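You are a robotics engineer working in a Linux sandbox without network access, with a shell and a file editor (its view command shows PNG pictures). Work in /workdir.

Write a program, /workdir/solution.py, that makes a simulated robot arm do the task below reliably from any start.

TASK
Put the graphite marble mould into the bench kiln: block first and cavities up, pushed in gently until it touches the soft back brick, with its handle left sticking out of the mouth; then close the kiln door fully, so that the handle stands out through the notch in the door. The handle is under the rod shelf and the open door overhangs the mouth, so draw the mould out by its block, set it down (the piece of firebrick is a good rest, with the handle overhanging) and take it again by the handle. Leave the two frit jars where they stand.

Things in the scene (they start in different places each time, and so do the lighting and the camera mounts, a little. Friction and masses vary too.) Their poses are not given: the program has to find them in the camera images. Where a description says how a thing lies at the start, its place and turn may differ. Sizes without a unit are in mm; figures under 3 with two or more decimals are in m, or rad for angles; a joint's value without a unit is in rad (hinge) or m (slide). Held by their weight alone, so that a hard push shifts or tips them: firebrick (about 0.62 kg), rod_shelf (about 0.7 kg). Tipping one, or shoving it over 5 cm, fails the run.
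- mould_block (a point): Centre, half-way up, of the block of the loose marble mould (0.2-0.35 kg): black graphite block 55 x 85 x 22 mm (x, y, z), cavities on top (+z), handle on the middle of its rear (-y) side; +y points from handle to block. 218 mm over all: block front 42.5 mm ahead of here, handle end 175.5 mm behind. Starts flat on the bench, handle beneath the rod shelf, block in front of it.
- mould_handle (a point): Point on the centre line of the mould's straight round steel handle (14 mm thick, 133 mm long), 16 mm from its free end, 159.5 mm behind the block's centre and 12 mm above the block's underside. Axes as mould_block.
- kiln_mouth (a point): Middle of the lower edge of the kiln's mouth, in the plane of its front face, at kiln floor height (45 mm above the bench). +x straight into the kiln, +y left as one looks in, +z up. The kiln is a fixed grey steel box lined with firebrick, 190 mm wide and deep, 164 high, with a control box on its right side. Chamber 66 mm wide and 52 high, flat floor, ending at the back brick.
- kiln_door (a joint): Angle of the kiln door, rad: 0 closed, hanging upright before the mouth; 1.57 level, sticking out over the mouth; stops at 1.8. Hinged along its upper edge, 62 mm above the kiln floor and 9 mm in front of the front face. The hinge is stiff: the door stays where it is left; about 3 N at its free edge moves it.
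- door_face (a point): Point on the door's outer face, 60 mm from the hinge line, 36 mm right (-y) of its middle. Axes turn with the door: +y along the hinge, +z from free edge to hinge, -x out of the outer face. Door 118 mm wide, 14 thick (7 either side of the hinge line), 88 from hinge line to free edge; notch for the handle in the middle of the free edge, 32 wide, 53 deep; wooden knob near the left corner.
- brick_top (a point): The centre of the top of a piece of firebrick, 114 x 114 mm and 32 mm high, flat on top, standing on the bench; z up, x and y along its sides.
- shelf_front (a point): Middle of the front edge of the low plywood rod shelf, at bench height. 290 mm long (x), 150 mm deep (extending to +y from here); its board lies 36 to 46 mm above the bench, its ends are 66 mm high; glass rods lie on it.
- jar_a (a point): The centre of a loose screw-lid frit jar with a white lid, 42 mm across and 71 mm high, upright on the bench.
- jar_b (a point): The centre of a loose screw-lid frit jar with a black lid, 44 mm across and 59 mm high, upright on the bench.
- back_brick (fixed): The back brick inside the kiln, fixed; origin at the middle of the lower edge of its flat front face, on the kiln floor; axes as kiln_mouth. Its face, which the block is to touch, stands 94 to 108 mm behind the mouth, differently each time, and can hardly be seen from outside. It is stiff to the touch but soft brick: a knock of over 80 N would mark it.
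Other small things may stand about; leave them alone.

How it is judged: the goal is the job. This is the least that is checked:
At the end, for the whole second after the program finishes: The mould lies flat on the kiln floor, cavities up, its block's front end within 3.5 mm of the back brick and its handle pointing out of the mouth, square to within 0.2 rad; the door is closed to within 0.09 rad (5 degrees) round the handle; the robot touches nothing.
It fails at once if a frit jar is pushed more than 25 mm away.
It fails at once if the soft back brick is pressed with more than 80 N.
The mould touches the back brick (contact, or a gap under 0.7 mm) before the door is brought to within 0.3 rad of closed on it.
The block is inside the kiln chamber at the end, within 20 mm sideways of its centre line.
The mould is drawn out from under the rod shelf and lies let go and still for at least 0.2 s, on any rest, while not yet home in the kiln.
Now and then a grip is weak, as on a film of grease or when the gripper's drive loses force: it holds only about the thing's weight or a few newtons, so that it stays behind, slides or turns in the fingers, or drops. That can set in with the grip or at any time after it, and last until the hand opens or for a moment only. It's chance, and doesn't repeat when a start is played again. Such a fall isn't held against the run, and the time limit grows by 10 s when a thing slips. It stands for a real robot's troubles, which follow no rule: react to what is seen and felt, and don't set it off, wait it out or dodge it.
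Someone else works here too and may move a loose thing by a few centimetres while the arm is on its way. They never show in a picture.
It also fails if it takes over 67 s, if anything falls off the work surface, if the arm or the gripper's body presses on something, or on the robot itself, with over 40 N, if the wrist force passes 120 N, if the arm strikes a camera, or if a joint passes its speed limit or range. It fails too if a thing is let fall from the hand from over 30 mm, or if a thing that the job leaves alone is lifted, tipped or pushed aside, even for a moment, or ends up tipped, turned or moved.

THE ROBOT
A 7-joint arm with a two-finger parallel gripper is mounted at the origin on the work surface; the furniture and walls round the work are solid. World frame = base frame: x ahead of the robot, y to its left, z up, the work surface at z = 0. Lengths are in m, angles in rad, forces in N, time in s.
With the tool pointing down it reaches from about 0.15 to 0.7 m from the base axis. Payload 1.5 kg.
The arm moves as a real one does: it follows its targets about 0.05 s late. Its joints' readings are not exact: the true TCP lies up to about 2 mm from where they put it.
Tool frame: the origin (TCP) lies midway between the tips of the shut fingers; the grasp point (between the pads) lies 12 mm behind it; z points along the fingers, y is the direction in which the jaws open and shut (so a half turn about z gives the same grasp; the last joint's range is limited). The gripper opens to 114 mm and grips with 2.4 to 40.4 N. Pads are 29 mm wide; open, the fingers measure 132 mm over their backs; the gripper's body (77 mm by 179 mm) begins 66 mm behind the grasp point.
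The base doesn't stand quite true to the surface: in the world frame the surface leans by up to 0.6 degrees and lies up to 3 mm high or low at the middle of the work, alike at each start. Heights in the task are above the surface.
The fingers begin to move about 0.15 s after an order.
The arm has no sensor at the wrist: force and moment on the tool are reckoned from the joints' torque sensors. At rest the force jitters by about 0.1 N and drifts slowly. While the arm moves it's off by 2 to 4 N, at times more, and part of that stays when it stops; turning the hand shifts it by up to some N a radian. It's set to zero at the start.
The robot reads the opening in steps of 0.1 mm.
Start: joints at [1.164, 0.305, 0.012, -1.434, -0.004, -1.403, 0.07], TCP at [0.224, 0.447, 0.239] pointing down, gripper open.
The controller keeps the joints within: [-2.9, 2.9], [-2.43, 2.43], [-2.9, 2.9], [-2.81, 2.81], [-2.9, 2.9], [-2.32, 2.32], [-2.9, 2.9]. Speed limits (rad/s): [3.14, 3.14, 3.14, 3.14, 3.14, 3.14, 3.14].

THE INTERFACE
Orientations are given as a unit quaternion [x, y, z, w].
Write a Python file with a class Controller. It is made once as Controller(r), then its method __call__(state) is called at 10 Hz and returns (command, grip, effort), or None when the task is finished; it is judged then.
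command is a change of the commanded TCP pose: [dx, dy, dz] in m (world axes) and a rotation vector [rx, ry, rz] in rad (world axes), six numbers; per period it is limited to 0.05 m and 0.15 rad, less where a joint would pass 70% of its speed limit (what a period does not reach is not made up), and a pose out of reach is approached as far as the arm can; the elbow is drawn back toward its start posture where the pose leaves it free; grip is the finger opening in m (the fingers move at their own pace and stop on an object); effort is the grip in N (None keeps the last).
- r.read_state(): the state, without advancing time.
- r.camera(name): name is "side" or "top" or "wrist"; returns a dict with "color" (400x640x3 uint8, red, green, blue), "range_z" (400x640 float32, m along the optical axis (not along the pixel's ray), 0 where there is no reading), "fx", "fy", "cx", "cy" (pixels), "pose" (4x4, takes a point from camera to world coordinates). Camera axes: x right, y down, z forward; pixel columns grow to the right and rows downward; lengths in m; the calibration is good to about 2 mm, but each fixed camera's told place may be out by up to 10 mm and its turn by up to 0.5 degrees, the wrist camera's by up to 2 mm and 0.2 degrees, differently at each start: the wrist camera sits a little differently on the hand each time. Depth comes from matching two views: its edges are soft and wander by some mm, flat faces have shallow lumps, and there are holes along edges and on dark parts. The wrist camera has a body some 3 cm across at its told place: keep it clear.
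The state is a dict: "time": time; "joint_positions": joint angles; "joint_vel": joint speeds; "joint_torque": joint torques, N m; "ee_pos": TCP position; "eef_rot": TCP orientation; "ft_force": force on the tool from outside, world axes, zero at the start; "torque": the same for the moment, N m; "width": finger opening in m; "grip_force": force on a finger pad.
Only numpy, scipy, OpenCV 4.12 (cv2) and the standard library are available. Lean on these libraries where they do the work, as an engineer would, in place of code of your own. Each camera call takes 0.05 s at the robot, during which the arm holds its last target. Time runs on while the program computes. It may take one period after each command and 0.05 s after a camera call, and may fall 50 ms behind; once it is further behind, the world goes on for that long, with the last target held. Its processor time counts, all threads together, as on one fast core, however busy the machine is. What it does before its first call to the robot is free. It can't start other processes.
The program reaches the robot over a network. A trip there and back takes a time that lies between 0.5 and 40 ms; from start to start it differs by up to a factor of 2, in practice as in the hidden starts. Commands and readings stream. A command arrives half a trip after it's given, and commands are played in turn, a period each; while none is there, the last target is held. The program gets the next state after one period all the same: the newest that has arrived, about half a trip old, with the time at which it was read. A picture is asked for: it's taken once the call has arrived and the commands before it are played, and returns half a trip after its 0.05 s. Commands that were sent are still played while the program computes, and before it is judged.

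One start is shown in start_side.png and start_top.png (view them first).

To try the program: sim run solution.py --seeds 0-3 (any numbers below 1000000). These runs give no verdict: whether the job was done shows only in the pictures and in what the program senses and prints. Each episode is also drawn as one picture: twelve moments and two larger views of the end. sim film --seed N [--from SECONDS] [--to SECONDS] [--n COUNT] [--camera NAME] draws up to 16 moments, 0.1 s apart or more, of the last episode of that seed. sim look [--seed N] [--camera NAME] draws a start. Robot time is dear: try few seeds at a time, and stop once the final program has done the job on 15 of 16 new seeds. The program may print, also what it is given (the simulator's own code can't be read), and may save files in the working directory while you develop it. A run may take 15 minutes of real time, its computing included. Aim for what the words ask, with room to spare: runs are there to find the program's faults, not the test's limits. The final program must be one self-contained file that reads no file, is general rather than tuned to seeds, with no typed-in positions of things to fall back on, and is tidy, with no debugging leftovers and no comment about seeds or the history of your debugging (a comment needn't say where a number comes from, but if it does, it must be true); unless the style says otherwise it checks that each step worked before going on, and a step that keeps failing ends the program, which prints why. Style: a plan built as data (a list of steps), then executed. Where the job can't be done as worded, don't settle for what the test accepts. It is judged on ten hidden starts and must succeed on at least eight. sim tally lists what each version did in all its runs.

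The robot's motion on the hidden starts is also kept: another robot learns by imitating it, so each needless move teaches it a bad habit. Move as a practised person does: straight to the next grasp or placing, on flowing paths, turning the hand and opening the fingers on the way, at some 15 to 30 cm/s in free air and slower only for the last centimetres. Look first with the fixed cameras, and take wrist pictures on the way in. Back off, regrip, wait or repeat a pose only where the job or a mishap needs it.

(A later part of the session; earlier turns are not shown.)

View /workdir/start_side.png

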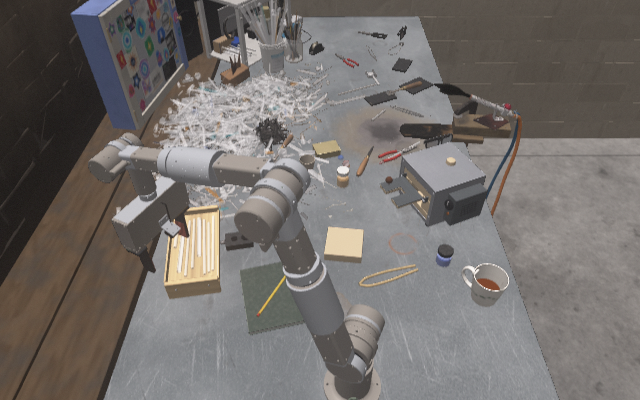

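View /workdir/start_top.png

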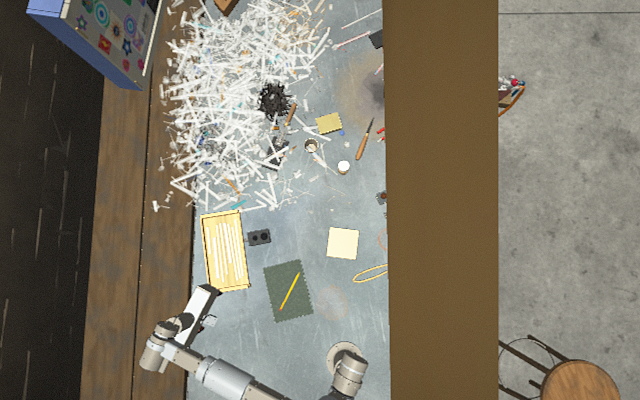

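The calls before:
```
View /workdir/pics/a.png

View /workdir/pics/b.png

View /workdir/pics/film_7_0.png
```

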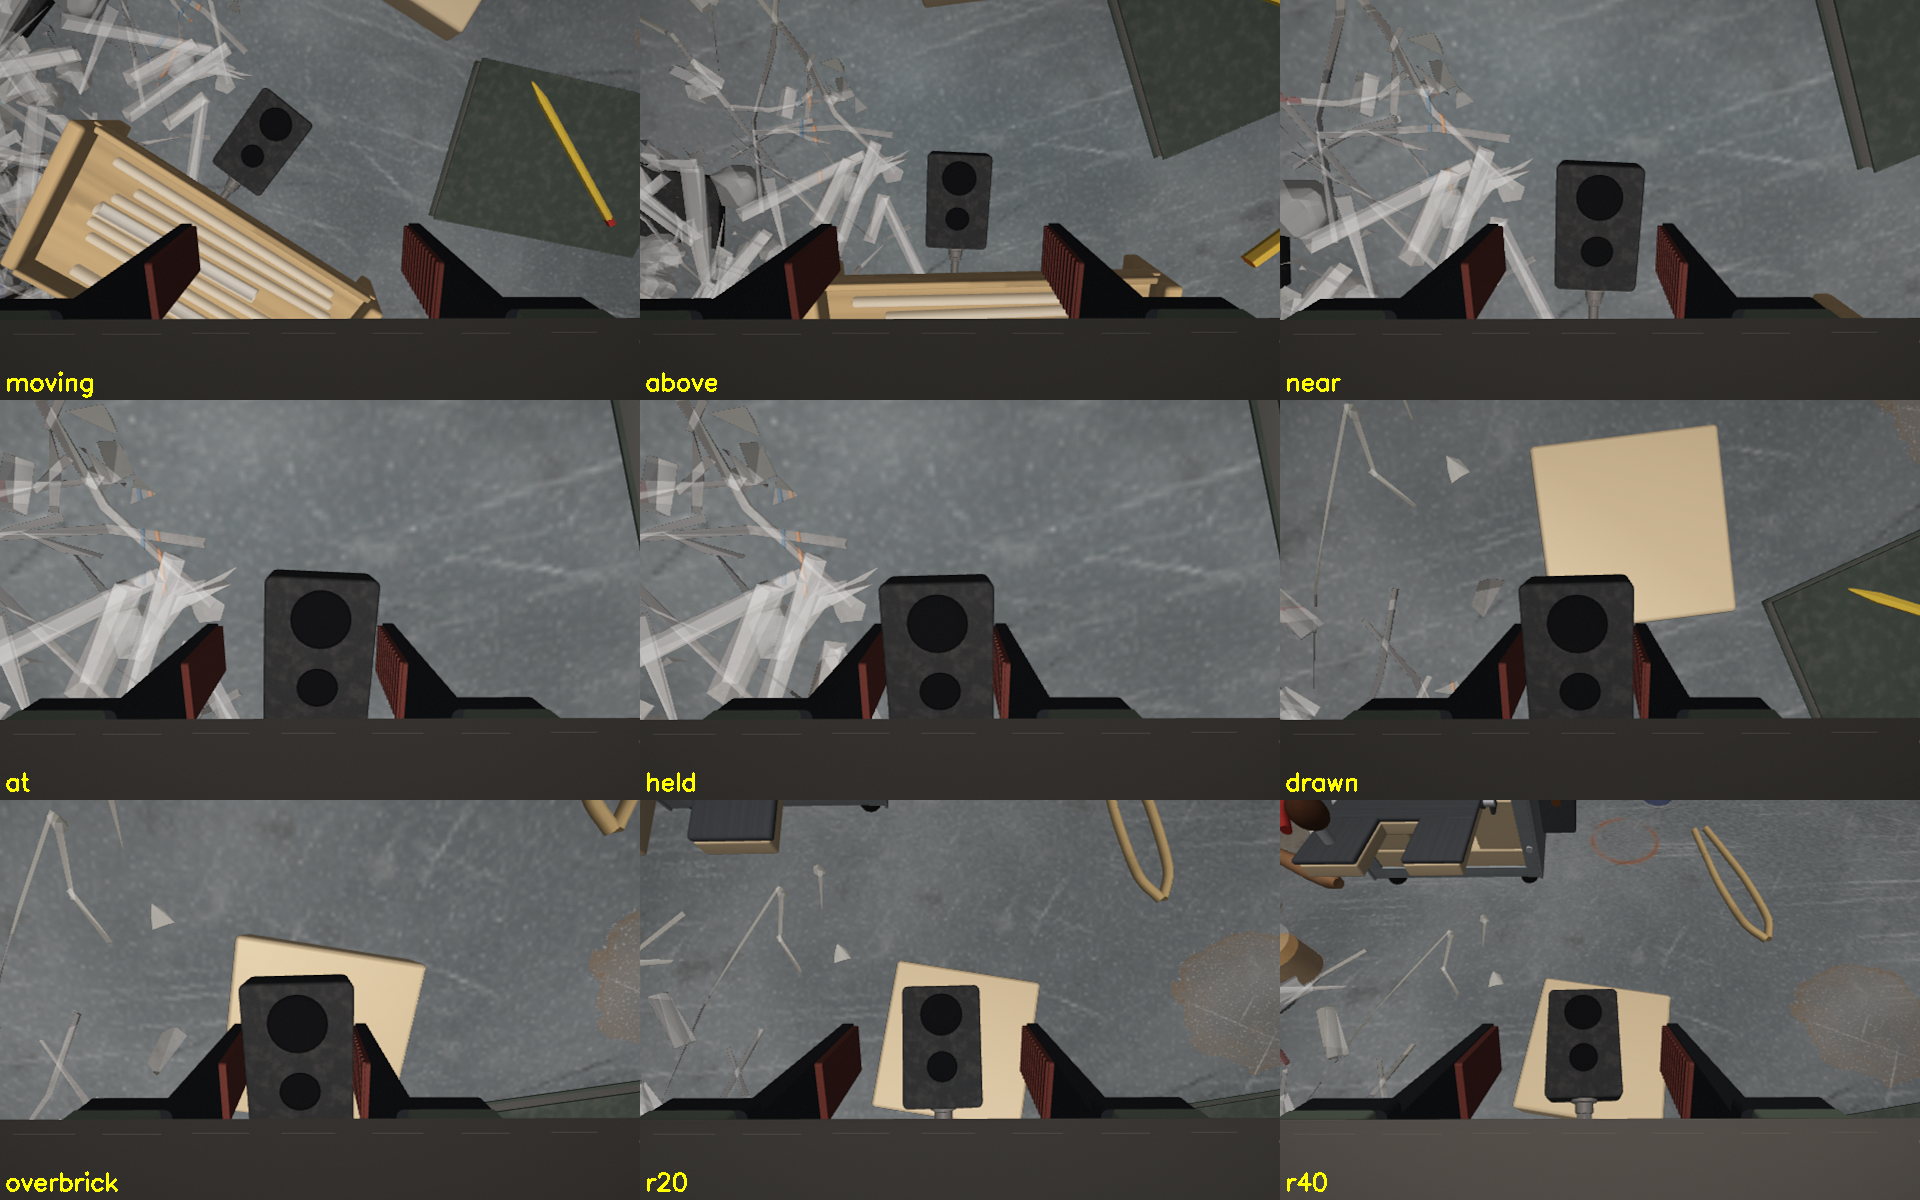

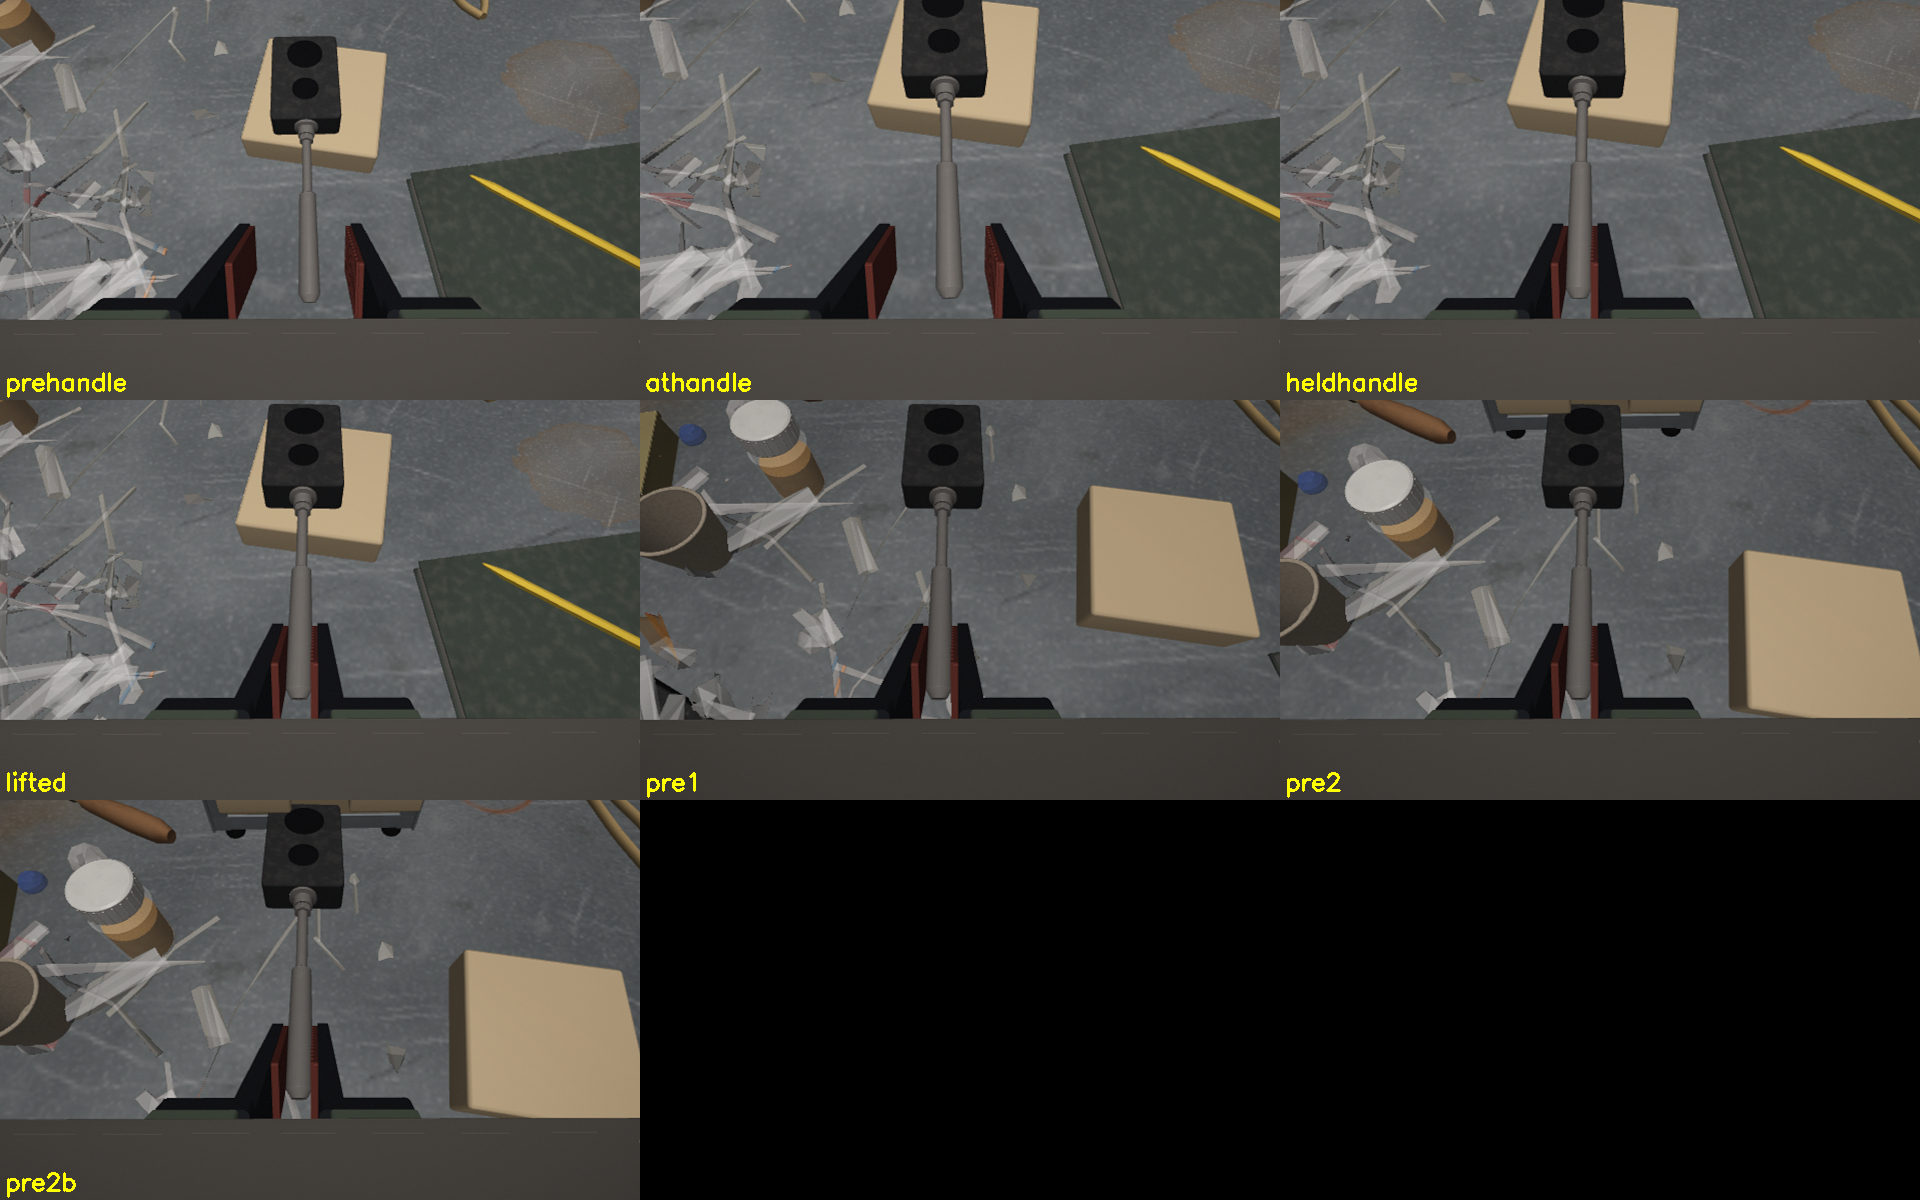

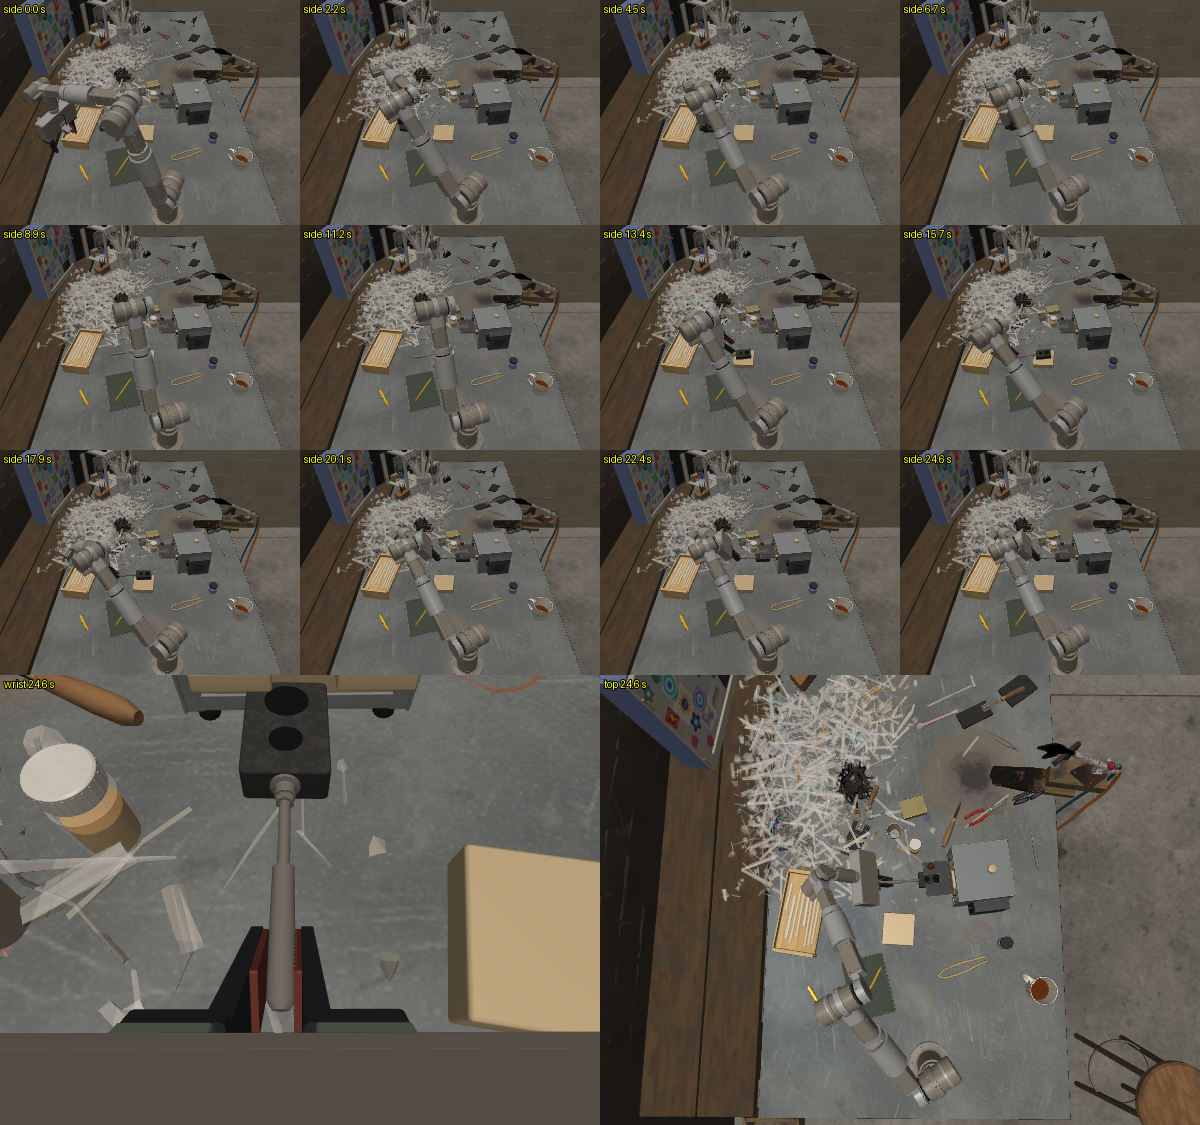

